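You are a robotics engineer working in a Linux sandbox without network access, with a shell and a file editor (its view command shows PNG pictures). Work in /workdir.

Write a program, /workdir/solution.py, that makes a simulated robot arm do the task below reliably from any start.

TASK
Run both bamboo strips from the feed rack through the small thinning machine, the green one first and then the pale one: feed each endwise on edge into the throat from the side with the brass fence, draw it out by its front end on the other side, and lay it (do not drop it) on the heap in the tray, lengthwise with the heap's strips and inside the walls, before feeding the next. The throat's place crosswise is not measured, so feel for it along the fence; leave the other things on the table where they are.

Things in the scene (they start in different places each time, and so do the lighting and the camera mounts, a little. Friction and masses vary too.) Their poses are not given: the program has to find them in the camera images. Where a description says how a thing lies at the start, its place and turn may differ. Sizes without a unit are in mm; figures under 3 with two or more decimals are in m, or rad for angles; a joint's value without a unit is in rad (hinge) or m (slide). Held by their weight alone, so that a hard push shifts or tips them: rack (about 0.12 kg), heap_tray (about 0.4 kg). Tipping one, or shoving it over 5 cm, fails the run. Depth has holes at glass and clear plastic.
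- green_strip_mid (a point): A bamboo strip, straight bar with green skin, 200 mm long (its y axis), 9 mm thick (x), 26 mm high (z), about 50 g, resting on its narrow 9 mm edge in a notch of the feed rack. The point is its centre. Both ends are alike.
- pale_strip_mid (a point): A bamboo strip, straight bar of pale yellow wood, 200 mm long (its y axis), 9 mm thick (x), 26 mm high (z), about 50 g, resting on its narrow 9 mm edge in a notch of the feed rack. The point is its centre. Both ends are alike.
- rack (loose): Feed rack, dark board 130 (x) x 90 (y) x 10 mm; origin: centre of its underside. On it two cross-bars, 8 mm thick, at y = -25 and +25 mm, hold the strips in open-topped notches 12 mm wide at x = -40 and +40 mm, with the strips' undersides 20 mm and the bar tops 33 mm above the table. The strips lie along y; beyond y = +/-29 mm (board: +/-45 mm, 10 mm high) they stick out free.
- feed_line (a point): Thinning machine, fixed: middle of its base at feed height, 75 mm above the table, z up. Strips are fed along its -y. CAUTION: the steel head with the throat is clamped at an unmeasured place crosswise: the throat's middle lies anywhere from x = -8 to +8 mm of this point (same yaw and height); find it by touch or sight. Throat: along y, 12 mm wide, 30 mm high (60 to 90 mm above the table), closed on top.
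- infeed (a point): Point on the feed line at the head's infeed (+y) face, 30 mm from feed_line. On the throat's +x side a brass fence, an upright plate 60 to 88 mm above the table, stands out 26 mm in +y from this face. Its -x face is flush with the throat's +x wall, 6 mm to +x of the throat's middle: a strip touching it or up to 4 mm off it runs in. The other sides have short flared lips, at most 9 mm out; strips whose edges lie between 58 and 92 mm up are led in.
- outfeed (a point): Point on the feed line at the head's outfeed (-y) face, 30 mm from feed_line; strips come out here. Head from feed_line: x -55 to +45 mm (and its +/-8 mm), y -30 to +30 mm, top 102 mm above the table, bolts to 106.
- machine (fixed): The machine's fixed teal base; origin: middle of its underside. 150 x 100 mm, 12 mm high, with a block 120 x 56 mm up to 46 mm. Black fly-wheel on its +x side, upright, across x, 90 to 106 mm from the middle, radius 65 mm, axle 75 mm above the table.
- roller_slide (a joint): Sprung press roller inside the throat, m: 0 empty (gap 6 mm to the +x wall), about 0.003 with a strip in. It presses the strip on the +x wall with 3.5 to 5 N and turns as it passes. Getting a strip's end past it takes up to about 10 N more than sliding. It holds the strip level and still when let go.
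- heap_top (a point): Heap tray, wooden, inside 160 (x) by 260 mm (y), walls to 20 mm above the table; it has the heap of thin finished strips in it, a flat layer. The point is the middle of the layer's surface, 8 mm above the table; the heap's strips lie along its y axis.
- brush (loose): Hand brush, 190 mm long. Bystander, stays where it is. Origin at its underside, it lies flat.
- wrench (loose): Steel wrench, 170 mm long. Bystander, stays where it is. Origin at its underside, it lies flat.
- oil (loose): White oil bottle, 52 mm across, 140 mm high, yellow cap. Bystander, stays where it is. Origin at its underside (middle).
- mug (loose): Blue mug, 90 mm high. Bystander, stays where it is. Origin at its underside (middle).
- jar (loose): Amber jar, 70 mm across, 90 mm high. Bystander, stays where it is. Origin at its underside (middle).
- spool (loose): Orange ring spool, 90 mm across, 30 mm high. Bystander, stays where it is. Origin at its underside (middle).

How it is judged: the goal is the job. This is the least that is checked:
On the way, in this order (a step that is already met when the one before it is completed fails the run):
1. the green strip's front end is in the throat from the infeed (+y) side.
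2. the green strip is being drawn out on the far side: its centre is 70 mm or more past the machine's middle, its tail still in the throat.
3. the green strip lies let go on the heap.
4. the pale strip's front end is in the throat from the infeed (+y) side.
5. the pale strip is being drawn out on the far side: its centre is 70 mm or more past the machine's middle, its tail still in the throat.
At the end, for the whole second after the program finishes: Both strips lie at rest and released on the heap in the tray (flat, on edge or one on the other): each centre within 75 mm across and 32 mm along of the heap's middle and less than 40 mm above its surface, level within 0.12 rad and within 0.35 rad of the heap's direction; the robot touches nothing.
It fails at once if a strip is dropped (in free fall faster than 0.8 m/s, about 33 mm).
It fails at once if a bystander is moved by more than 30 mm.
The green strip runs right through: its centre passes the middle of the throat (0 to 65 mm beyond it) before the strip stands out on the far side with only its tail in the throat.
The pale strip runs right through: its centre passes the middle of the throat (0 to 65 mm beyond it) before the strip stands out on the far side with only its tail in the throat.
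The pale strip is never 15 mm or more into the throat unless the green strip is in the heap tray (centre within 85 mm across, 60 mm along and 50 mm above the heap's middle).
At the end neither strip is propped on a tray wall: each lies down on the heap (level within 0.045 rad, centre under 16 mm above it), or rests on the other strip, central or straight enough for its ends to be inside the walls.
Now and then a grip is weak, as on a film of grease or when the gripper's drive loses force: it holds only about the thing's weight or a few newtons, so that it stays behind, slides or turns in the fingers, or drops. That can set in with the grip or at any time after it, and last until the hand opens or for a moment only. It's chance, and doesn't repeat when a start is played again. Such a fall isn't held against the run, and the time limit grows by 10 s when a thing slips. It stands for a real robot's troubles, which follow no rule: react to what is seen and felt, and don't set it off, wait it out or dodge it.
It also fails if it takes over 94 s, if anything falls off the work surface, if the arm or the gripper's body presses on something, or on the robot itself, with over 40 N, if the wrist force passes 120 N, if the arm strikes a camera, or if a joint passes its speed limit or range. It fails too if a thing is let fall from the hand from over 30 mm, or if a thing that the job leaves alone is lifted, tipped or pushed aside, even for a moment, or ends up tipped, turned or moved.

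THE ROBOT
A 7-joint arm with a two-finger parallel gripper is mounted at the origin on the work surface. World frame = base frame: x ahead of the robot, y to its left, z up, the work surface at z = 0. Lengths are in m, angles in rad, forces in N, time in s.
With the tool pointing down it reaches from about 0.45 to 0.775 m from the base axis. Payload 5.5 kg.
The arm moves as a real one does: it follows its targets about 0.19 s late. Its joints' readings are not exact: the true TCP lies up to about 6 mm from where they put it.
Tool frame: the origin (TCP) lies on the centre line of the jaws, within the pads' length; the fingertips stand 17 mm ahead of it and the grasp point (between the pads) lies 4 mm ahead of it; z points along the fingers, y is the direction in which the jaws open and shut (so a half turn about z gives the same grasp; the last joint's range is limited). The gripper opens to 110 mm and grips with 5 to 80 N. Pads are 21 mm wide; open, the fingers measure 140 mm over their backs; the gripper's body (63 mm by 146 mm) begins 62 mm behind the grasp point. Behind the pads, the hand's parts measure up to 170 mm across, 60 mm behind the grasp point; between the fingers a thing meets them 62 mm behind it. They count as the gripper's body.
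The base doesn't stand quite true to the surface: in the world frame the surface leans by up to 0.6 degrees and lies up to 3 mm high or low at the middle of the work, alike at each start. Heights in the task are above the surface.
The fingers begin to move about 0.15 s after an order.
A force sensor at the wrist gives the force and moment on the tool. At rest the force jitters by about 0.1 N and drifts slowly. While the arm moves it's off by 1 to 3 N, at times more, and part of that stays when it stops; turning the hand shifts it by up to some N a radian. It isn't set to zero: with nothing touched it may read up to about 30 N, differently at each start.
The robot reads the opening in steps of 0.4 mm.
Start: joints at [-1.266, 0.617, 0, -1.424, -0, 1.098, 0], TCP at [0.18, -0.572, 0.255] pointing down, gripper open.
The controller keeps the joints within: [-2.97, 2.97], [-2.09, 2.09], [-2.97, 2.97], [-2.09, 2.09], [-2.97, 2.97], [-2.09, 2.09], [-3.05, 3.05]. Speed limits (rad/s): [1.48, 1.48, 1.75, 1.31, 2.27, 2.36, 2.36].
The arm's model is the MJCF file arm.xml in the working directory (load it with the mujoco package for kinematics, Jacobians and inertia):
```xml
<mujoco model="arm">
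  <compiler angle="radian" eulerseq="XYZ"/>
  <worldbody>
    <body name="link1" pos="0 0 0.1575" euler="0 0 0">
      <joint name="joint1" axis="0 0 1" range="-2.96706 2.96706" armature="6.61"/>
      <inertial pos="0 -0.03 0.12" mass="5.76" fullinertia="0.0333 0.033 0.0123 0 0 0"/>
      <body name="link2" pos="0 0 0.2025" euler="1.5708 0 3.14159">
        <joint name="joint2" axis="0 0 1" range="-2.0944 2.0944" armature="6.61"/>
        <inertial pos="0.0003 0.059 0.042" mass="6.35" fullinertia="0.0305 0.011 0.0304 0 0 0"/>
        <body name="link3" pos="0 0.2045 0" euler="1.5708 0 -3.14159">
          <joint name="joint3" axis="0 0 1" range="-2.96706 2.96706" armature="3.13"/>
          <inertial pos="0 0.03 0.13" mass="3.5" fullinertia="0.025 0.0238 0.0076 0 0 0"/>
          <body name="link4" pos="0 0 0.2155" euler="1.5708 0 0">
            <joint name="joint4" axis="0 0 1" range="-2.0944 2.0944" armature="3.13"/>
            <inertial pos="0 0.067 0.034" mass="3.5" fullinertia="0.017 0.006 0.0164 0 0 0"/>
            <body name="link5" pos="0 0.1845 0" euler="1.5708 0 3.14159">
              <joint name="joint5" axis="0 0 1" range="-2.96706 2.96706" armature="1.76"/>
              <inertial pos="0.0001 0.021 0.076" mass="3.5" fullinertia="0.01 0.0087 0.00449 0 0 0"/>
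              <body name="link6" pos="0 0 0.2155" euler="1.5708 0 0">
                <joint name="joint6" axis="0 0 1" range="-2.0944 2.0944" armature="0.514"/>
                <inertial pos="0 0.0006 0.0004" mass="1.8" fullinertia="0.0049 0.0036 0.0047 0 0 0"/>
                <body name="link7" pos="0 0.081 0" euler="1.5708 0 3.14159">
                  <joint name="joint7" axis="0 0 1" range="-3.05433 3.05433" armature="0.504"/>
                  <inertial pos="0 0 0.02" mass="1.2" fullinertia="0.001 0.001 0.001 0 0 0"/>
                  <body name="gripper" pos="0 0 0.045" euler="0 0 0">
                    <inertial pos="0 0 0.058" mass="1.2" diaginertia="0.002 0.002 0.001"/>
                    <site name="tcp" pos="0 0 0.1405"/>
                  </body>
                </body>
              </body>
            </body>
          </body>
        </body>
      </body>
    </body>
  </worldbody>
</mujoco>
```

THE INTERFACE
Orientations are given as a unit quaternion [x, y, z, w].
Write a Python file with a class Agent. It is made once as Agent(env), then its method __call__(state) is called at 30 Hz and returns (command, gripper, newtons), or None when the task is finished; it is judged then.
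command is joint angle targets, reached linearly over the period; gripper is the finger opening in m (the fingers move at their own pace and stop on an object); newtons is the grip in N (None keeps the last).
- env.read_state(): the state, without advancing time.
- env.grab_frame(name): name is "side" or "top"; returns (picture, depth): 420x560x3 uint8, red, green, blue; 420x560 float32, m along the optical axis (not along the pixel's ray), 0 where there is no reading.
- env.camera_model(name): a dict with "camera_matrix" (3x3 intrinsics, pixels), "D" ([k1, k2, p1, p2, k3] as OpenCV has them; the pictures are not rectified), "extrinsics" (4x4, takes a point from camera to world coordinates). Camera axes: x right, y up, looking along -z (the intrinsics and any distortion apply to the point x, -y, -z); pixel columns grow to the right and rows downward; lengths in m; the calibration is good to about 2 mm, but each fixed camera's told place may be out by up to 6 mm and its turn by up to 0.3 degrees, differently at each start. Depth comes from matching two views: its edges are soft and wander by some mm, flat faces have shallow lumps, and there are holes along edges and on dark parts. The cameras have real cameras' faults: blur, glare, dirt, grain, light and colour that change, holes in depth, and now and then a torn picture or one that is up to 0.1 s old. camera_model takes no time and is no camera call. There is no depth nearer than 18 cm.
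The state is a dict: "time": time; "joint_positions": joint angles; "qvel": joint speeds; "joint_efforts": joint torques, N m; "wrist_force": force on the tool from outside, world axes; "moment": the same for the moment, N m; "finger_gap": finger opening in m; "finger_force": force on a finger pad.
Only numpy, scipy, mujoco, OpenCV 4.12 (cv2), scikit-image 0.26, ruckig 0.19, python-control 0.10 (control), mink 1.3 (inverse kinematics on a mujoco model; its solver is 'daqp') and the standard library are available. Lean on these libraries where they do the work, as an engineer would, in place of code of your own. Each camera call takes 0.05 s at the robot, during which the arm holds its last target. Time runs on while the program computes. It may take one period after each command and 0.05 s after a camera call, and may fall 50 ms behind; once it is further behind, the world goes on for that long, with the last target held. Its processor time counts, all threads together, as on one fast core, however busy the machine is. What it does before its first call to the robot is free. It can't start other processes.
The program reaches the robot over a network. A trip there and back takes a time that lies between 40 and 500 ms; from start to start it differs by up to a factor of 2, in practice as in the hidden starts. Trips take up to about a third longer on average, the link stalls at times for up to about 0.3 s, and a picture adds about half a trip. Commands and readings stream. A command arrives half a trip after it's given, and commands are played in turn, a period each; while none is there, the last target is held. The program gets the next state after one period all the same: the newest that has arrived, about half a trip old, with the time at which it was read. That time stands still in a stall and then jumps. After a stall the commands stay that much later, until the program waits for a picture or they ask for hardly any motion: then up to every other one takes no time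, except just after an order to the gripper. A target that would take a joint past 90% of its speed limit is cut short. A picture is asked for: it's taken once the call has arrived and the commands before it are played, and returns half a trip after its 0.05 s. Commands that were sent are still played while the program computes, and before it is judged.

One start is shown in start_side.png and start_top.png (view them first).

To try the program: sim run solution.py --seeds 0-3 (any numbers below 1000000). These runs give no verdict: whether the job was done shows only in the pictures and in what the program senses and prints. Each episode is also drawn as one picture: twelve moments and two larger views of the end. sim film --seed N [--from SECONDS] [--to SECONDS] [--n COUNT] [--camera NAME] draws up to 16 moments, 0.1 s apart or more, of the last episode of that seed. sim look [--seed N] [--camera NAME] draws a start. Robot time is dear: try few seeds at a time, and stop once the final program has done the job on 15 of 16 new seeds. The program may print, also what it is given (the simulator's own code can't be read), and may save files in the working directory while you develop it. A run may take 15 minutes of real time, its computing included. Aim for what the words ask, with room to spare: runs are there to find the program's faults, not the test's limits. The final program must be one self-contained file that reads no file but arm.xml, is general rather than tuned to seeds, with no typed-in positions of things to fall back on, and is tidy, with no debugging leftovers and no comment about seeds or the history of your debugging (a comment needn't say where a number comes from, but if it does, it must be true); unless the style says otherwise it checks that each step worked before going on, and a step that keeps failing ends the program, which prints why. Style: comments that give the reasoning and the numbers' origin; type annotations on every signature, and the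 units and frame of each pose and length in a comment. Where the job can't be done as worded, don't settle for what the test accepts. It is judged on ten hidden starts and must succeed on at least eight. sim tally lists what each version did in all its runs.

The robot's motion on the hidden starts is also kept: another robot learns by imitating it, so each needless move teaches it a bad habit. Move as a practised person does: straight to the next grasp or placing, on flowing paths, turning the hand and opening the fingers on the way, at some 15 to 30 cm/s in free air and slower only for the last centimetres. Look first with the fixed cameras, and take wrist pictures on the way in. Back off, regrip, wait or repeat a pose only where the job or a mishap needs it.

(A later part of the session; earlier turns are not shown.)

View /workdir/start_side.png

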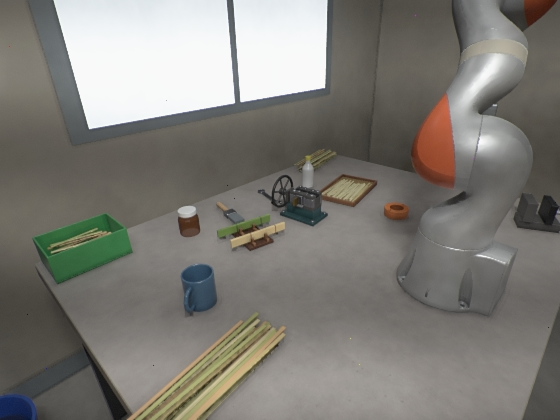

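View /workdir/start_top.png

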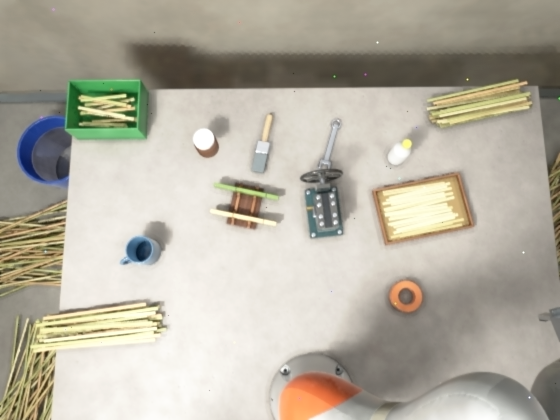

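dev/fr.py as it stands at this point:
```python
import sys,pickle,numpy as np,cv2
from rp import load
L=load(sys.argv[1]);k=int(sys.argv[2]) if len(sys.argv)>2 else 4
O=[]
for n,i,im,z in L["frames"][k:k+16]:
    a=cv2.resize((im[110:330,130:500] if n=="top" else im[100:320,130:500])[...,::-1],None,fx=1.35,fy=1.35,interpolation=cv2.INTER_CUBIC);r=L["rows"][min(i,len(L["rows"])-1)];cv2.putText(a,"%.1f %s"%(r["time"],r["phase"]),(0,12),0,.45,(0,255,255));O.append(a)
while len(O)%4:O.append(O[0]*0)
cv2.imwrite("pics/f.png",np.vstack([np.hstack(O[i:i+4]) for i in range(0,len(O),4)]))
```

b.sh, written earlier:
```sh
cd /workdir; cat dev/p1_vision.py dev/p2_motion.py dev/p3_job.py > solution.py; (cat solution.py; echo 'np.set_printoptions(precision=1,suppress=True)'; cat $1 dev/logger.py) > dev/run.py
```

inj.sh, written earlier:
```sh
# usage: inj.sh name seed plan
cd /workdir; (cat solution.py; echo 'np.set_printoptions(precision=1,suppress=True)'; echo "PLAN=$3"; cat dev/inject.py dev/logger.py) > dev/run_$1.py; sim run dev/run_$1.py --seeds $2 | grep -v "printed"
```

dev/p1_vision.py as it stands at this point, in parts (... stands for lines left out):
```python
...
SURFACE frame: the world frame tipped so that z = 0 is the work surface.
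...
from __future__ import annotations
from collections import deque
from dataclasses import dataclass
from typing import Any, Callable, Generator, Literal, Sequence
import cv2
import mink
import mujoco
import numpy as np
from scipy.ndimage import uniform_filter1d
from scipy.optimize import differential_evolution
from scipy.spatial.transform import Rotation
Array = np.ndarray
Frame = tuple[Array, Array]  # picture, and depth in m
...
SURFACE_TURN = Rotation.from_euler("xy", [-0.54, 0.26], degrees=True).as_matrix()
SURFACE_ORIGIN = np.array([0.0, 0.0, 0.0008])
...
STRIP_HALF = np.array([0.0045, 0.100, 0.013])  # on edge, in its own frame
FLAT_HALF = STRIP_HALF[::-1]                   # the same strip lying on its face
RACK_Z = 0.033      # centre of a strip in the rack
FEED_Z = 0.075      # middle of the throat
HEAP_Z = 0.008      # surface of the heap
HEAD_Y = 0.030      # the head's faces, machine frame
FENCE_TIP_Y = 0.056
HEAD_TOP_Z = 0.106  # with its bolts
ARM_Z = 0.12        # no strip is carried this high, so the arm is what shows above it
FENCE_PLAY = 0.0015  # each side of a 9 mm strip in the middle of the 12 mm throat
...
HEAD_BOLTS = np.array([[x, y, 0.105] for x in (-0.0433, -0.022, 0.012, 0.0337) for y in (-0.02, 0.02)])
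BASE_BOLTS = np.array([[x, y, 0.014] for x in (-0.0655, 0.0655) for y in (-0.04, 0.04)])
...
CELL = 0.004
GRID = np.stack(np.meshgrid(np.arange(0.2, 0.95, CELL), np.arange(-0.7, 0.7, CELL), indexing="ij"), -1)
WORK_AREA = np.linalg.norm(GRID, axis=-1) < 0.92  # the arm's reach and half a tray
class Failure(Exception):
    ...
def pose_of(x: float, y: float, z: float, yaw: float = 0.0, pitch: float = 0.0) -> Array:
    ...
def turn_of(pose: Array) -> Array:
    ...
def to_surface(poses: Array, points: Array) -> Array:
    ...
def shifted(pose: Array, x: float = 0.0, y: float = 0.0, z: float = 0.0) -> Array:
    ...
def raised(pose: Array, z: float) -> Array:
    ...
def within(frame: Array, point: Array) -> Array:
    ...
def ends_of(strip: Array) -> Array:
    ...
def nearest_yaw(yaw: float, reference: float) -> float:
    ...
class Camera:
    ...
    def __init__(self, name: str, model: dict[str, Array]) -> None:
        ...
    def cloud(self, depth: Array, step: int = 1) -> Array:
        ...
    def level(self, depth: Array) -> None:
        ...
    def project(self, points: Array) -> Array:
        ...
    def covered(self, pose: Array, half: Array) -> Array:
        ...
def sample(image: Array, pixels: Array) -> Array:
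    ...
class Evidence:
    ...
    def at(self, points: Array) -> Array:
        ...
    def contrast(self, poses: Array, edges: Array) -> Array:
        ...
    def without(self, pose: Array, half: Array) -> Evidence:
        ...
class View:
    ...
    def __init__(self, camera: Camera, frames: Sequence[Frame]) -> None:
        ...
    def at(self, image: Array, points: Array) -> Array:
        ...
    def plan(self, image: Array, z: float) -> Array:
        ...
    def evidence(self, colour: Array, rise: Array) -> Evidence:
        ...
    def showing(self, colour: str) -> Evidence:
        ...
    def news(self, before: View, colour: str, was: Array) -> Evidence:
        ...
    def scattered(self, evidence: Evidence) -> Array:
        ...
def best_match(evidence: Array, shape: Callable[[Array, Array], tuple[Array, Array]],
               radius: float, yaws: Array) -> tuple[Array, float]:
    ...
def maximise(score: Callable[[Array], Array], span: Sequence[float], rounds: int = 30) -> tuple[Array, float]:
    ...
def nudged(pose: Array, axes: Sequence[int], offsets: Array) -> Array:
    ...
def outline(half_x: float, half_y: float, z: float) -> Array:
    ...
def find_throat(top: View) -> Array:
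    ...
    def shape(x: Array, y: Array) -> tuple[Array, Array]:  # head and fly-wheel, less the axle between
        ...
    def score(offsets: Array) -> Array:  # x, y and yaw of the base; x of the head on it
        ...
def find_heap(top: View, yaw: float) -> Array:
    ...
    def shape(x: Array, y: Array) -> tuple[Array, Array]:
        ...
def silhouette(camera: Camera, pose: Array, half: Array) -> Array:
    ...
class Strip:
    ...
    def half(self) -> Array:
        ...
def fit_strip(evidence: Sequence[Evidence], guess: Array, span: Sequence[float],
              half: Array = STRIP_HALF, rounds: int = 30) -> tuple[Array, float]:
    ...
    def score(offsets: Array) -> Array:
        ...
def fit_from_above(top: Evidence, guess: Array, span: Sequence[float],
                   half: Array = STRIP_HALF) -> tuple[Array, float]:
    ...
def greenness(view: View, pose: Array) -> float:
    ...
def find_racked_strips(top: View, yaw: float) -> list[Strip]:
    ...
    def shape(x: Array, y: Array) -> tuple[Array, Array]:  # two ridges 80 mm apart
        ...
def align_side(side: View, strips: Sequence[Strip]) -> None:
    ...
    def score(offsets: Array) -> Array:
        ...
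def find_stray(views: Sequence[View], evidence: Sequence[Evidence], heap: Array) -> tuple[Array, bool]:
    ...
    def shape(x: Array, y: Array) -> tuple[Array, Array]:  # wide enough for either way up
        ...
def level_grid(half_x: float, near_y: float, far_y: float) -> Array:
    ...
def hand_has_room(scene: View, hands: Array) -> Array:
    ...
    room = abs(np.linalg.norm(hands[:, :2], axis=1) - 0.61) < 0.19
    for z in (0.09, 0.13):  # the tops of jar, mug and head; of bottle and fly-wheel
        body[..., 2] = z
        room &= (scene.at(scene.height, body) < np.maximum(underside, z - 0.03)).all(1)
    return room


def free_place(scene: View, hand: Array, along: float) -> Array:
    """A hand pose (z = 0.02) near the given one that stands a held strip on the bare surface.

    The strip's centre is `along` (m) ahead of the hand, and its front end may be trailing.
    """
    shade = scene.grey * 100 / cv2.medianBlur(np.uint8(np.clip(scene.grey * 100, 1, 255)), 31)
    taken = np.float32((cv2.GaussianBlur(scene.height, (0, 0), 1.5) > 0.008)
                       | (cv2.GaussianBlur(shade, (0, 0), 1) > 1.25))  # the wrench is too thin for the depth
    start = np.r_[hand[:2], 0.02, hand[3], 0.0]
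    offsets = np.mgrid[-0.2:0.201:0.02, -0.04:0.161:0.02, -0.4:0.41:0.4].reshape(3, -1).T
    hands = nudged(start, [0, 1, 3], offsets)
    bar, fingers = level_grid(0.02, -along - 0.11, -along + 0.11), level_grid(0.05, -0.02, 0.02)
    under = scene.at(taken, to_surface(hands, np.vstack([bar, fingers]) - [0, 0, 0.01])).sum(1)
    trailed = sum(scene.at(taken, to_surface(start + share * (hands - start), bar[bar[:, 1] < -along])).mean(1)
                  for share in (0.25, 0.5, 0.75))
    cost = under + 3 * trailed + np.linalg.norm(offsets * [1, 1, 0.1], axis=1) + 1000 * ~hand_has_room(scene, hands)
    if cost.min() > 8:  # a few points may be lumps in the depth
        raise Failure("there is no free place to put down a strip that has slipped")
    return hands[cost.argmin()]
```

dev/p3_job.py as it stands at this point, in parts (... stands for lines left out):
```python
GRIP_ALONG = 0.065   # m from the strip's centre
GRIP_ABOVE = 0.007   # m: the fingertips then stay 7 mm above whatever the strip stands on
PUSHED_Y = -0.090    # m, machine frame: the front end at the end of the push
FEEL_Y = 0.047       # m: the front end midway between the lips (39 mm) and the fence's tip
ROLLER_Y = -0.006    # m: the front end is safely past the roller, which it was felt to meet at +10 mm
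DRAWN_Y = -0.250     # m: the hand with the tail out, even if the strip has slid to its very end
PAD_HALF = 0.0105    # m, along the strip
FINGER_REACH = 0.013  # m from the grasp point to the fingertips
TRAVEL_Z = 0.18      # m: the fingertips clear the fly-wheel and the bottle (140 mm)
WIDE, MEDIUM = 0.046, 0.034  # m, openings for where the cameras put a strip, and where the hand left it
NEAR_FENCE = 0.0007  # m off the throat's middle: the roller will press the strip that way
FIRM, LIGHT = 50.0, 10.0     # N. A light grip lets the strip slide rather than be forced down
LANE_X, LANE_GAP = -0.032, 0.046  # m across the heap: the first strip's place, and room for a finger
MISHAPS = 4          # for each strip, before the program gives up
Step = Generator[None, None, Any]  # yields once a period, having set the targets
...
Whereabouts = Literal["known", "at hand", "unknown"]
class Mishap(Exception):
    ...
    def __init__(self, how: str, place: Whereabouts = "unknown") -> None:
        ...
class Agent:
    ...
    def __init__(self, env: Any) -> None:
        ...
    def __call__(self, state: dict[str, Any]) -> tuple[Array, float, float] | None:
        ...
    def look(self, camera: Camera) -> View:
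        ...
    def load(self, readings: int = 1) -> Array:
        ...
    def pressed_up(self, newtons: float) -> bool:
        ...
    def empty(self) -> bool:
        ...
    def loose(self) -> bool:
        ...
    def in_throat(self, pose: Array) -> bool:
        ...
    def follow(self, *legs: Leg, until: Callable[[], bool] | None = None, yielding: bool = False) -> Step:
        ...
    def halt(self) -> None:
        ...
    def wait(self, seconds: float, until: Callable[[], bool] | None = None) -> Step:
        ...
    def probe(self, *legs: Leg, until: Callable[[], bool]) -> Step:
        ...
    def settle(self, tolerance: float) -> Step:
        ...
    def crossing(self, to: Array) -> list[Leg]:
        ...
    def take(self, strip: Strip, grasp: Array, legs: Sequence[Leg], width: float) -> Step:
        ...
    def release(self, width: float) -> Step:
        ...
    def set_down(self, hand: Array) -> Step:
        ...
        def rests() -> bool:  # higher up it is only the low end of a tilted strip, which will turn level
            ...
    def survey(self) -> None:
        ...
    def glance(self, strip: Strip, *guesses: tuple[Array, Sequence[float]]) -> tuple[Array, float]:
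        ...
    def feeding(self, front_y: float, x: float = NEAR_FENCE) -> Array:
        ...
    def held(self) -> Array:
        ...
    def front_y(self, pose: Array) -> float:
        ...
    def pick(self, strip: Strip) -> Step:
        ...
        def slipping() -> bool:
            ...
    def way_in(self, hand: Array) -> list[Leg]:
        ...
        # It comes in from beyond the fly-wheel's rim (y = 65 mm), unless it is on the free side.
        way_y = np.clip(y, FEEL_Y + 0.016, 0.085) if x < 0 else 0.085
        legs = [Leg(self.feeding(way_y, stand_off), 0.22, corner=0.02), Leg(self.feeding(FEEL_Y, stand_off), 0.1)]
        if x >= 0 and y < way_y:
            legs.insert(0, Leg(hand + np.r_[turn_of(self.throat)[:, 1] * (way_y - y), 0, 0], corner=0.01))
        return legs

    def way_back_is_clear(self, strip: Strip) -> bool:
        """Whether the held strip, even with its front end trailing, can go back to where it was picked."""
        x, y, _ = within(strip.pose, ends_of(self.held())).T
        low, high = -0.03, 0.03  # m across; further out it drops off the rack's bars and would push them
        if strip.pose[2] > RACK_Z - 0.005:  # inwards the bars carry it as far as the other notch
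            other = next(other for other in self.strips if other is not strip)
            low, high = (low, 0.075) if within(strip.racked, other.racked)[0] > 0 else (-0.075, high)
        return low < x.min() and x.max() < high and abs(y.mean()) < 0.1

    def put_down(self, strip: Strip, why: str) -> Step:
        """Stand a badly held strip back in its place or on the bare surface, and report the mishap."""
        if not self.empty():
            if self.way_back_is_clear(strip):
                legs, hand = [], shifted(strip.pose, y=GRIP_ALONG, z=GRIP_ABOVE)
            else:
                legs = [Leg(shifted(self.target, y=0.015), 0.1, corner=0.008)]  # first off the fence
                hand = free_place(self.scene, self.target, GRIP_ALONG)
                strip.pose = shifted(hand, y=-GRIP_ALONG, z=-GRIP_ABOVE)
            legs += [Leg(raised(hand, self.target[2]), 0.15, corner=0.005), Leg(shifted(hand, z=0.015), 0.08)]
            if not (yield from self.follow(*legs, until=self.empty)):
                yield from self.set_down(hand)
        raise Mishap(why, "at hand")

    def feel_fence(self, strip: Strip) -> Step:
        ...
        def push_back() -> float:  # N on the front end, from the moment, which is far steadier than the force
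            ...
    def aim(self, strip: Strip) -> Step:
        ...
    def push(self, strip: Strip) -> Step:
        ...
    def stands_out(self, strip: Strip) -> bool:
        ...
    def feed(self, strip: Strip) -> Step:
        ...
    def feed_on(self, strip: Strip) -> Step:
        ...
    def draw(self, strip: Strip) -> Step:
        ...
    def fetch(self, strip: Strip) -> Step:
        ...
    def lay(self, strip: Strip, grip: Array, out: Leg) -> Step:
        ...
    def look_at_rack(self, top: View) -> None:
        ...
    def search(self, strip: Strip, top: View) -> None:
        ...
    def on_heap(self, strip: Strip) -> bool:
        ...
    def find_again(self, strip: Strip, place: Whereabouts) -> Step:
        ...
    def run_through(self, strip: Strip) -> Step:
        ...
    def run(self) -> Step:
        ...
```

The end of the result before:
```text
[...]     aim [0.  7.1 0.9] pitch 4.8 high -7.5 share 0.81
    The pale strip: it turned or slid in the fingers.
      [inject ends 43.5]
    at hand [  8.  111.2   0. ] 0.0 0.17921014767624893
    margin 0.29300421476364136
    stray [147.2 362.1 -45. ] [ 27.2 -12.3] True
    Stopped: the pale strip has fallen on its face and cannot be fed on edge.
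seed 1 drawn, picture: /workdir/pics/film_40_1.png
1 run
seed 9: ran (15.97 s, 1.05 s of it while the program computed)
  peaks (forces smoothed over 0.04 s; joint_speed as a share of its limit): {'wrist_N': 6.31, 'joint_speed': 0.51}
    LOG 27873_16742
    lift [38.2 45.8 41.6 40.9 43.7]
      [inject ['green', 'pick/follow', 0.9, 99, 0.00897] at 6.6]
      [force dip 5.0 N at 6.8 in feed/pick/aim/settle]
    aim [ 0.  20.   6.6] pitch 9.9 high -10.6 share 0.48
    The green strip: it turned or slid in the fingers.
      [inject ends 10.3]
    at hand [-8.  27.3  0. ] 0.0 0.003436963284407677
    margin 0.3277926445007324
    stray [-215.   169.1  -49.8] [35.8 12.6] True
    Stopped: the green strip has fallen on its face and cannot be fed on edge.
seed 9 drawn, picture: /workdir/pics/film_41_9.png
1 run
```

```bash
cd /workdir; cat > dev/zoom.sh <<'E'
# zoom.sh seed from to out
cd /workdir; sim film --seed $1 --from $2 --to $3 --n 16 --camera side >/dev/null; python -c "
import cv2,glob,os,numpy as np
f=max(glob.glob('pics/part*'),key=os.path.getmtime);a=cv2.imread(f)
O=[cv2.resize(a[r*225+100:r*225+165,c*300+85:c*300+170],None,fx=5,fy=5,interpolation=cv2.INTER_CUBIC) for r in range(a.shape[0]//225) for c in range(4)]
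cv2.imwrite('pics/$4.png',np.clip(np.vstack([np.hstack(O[i:i+4]) for i in range(0,len(O),4)])*1.3,0,255).astype(np.uint8))"
E
sh dev/zoom.sh 9 6.5 11 a; sh dev/zoom.sh 1 38.2 44.2 b; python dev/fr.py 27873_16741 4;cp pics/f.png pics/g.png;  python dev/fr.py 27873_16742 4; python -c "
import cv2,numpy as np;cv2.imwrite('pics/f.png',np.vstack([cv2.imread('pics/g.png'),cv2.imread('pics/f.png')]))"
```

View /workdir/pics/a.png

View /workdir/pics/b.png

View /workdir/pics/f.png

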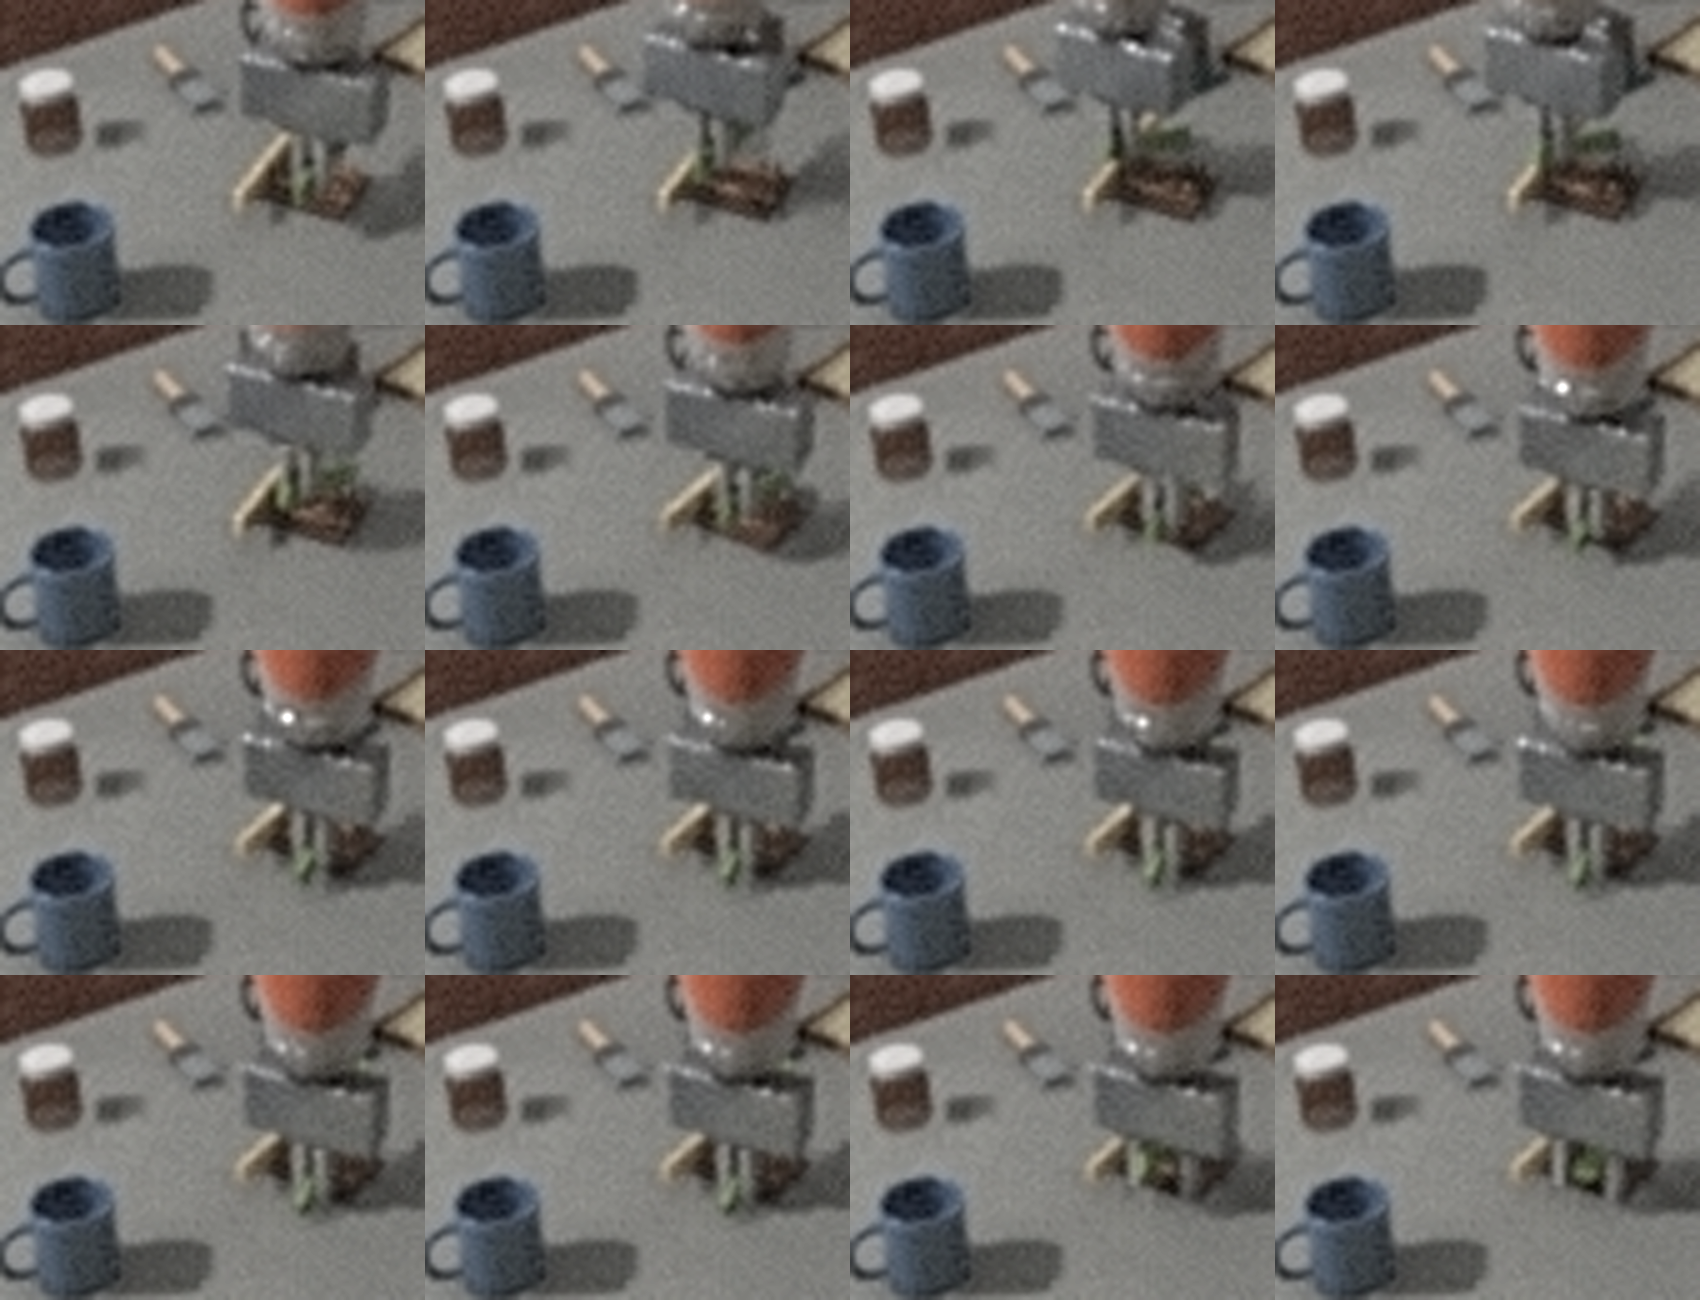

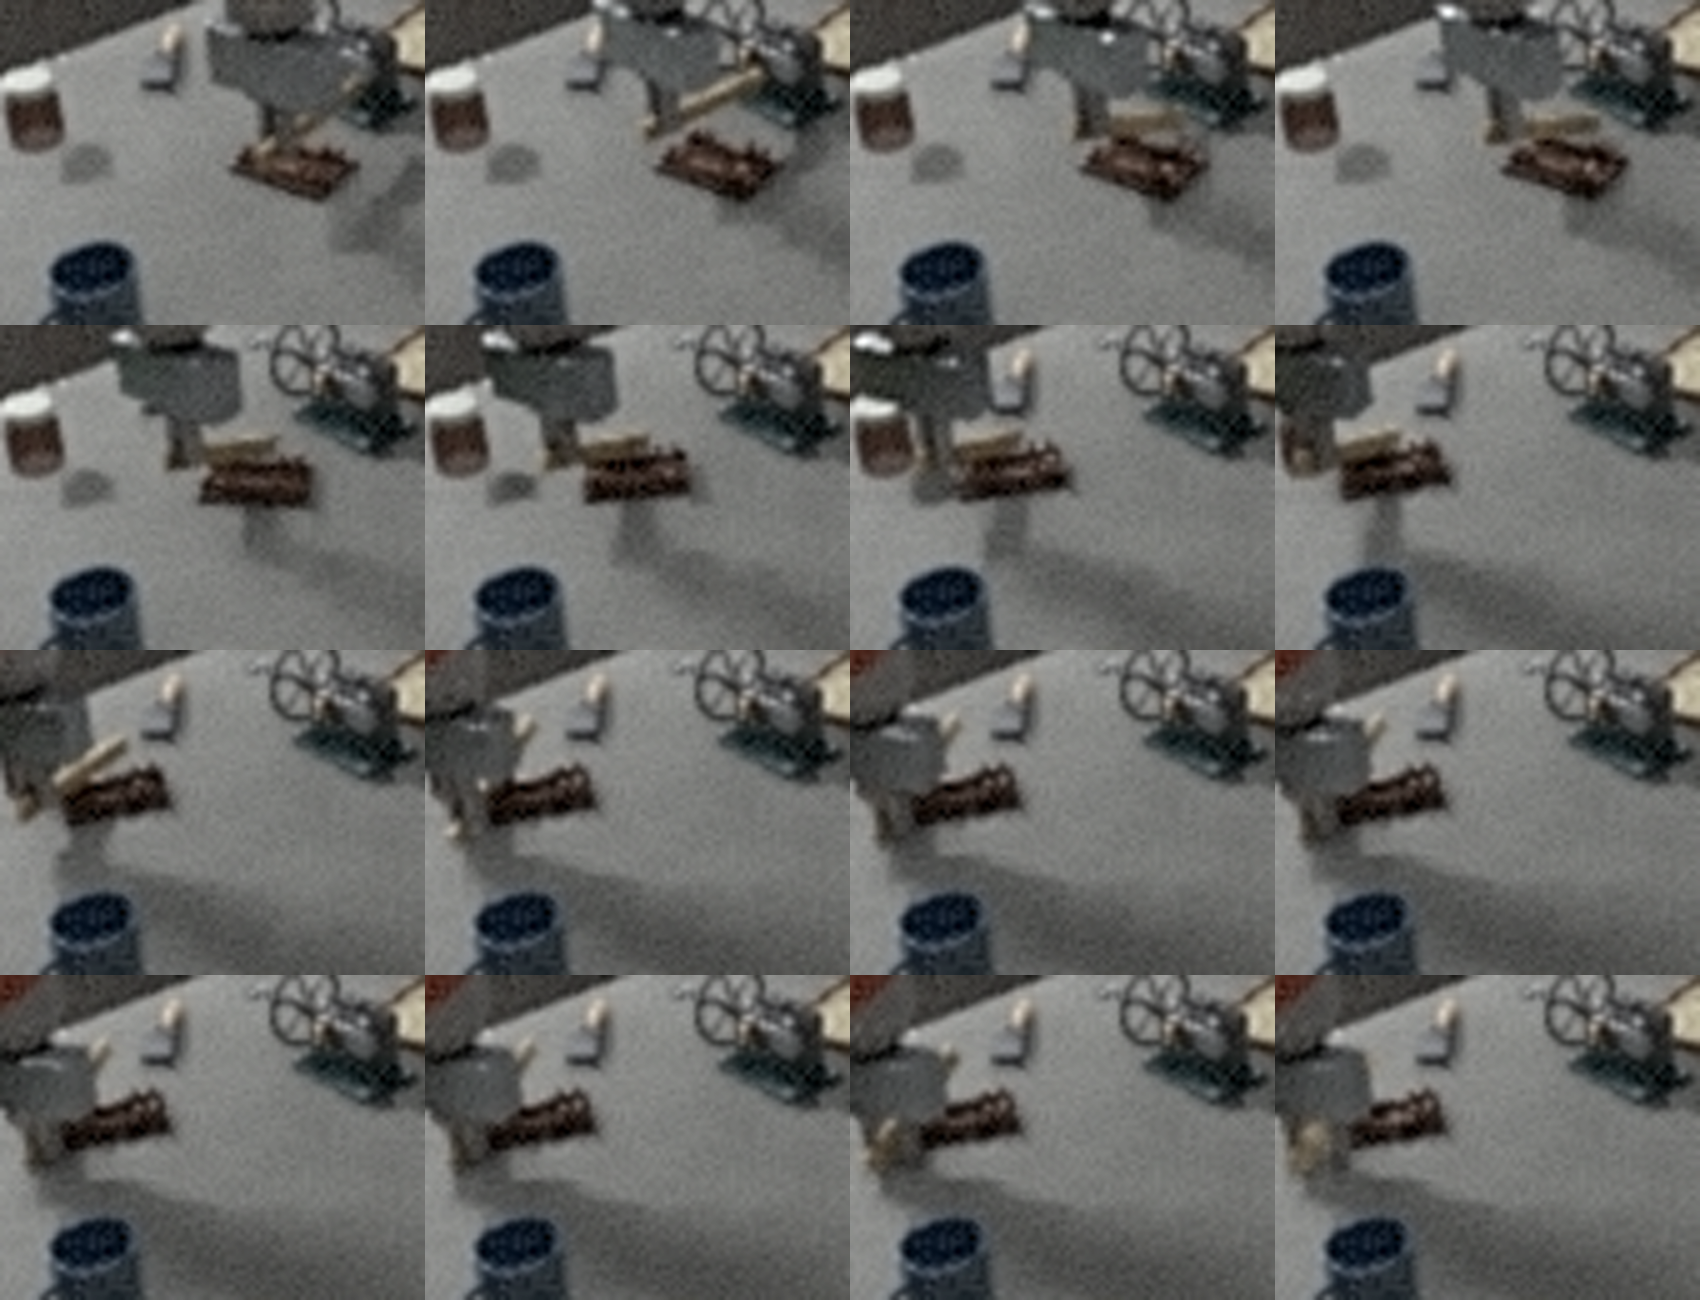

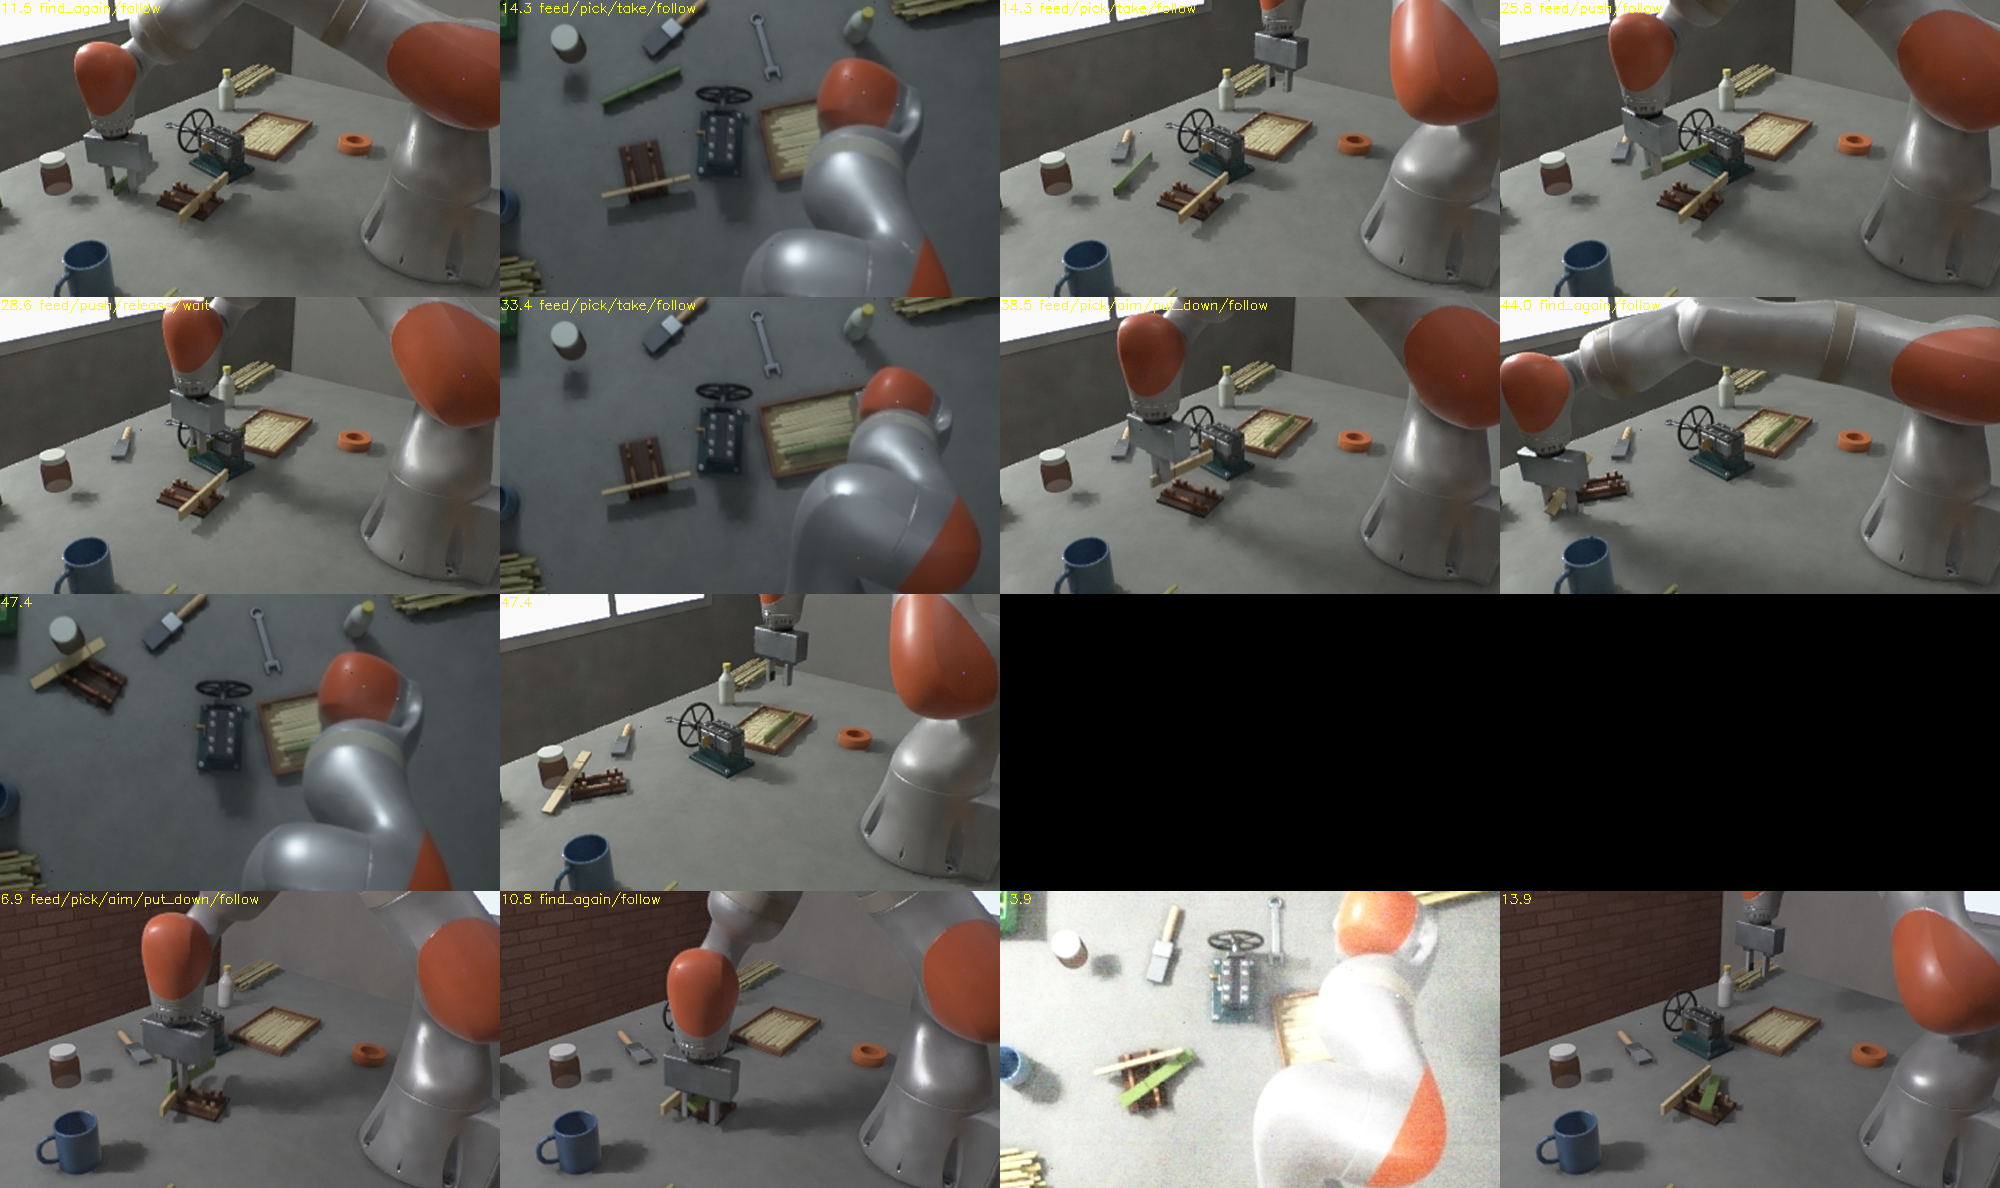

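```bash
cd /workdir; python - <<'E'
s=open("dev/p1_vision.py").read()
a=s.index("def free_place")
s=s[:a]+'''def free_place(scene: View, hand: Array, along: float) -> tuple[float, Array]:
    """Where to stand a held strip on the bare surface: how far (m) to back off first, and the hand's pose.

    The strip's centre is `along` (m) ahead of the hand, and its front end may be trailing. Drawn
    lengthwise it rides over things, but swept sideways it would take them with it.
    """
    shade = scene.grey * 100 / cv2.medianBlur(np.uint8(np.clip(scene.grey * 100, 1, 255)), 31)
    taken = np.float32((cv2.GaussianBlur(scene.height, (0, 0), 1.5) > 0.008)
                       | (cv2.GaussianBlur(shade, (0, 0), 1) > 1.25))  # the wrench is too thin for the depth
    start = np.r_[hand[:2], 0.02, hand[3], 0.0]
    offsets = np.mgrid[-0.16:0.161:0.02, 0.015:0.26:0.02, -0.4:0.41:0.4].reshape(3, -1).T  # across, back, turn
    backed, hands = nudged(start, [1], offsets[:, 1:2]), nudged(start, [0, 1, 3], offsets)
    bar, fingers = level_grid(0.02, -along - 0.11, -along + 0.11), level_grid(0.05, -0.02, 0.02)
    under = scene.at(taken, to_surface(hands, np.vstack([bar, fingers]) - [0, 0, 0.01])).sum(1)
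    front = bar[bar[:, 1] < -0.06]
    swept = sum(scene.at(taken, to_surface(backed + share * (hands - backed), front)).mean(1)
                for share in (0.0, 0.25, 0.5, 0.75))
    room = hand_has_room(scene, hands) & hand_has_room(scene, backed + [0, 0, 0.015, 0, 0])
    cost = under + 3 * swept + np.linalg.norm(offsets * [1, 1, 0.1], axis=1) + 1000 * ~room
    if cost.min() > 8:  # a few points may be lumps in the depth
        raise Failure("there is no free place to put down a strip that has slipped")
    return offsets[cost.argmin(), 1], hands[cost.argmin()]
'''
open("dev/p1_vision.py","w").write(s)
s=open("dev/p3_job.py").read()
a=s.index("    def way_back_is_clear");b=s.index("    def put_down")
s=s[:a]+s[b:]
a=s.index("            if self.way_back_is_clear");b=s.index("                strip.pose = shifted(hand, y=-GRIP_ALONG")
s=s[:a]+'''            x, y, _ = within(strip.pose, ends_of(self.held())).T
            if abs(x).max() < 0.025 and abs(y.mean()) < 0.1:  # still in line with where it was picked
                legs, hand = [], shifted(strip.pose, y=GRIP_ALONG, z=GRIP_ABOVE)
            else:
                back, hand = free_place(self.scene, self.target, GRIP_ALONG)
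                legs = [Leg(raised(shifted(self.target, y=back), self.target[2]), 0.15, corner=0.01)]
'''+s[b:]
open("dev/p3_job.py","w").write(s)
E
sh dev/b.sh; sh dev/inj.sh b 9 '[("green","pick/follow",0.9,99,.00897),("pale","lay/follow",1.6,0.3,.0098)]' > b.txt & sh dev/inj.sh a 1 '[("green","lay/follow",1.55,0.4,.012),("pale","pick/follow",1.0,99,.00897)]' > a.txt ; wait; cat a.txt b.txt; rm a.txt b.txt
```

```text
seed 1: ran (51.03 s, 1.06 s of it while the program computed)
  peaks (forces smoothed over 0.04 s; joint_speed as a share of its limit): {'wrist_N': 21.38, 'joint_speed': 0.43}
    LOG 27998_20439
    lift [40.4 38.4 37.1 36.5 37.8]
    fence [ 0.7 -0.1  0. ]
    aim [-0.   1.7  0.4] pitch 0.5 high -0.4 share 0.71
    pushed [-0.   2.5 -1.5] 0.0 0.3914277948761456
      [force dip 20.1 N at 14.0 in draw/lay/follow]
      [inject ['green', 'lay/follow', 1.55, 0.4, 0.012] at 15.4]
      [force dip 5.0 N at 15.5 in draw/lay/follow]
      [inject ends 15.8]
    The green strip: it left the fingers on its way to the heap.
    margin 0.2900660037994385
    stray [   2.7 -197.3  -54. ] [-0.2  0. ] False
    laid [-4.2  2.   0. ] 0.05253998557079212
    rack [ 0.3 -0.4  0. ] [0.3] 1.035477517656287
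      [force dip 15.8 N at 34.2 in feed/pick/put_down/follow]
      [inject ['pale', 'pick/follow', 1.0, 99, 0.00897] at 35.0]
    The pale strip: it slipped as it was lifted.
      [inject ends 36.7]
    at hand [2. 1. 0.] 0.0 0.47447405005837445
    lift [34.1 33.4 41.1 39.3 41.2]
    aim [-0.  -1.6 -0.6] pitch -0.6 high 0.4 share 0.82
    pushed [ 0.   3.7 -0.7] 0.0 0.4024304948573759
    laid [-3.6 -3.5  0. ] 0.06876313950812471
    Both strips lie on the heap.
seed 1 drawn, picture: /workdir/pics/film_42_1.png
1 run
seed 9: ran (50.47 s, 1.05 s of it while the program computed)
  peaks (forces smoothed over 0.04 s; joint_speed as a share of its limit): {'wrist_N': 19.21, 'joint_speed': 0.54}
    LOG 27998_20442
      [force dip 28.1 N at 5.9 in feed/pick/follow]
      [inject ['green', 'pick/follow', 0.9, 99, 0.00897] at 6.7]
    The green strip: it slipped as it was lifted.
      [inject ends 8.5]
    at hand [ 7.4 -2.3  0. ] 0.0 0.3917752850010133
    lift [47.2 42.2 36.2 40.6 43.9]
    fence [-6.   0.3 -0. ]
    aim [-0.   5.8  1.5] pitch 1.0 high -0.3 share 0.61
    pushed [0.  4.6 2.3] 0.0 0.3454686680979114
    laid [-3.9  0.3  0. ] 0.1133404644125292
    rack [9.4 1.7 0. ] [4.4] 0.9804050302039186
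    lift [39.5 32.3 36.6 31.1 23.8]
    aim [0.  3.4 0.2] pitch 0.6 high -0.8 share 0.73
    pushed [-0.   4.6  1.6] 0.0 0.4668289132107498
      [inject ['pale', 'lay/follow', 1.6, 0.3, 0.0098] at 35.1]
      [force dip 5.0 N at 35.2 in draw/lay/follow]
      [inject ends 35.4]
    The pale strip: it left the fingers on its way to the heap.
    margin 0.15612724423408508
    stray [ -34.5 -199.   -42. ] [-3.3  0. ] False
    laid [-11.8  -1.7   0. ] 0.026238082995635723
    Both strips lie on the heap.
seed 9 drawn, picture: /workdir/pics/film_43_9.png
1 run
```

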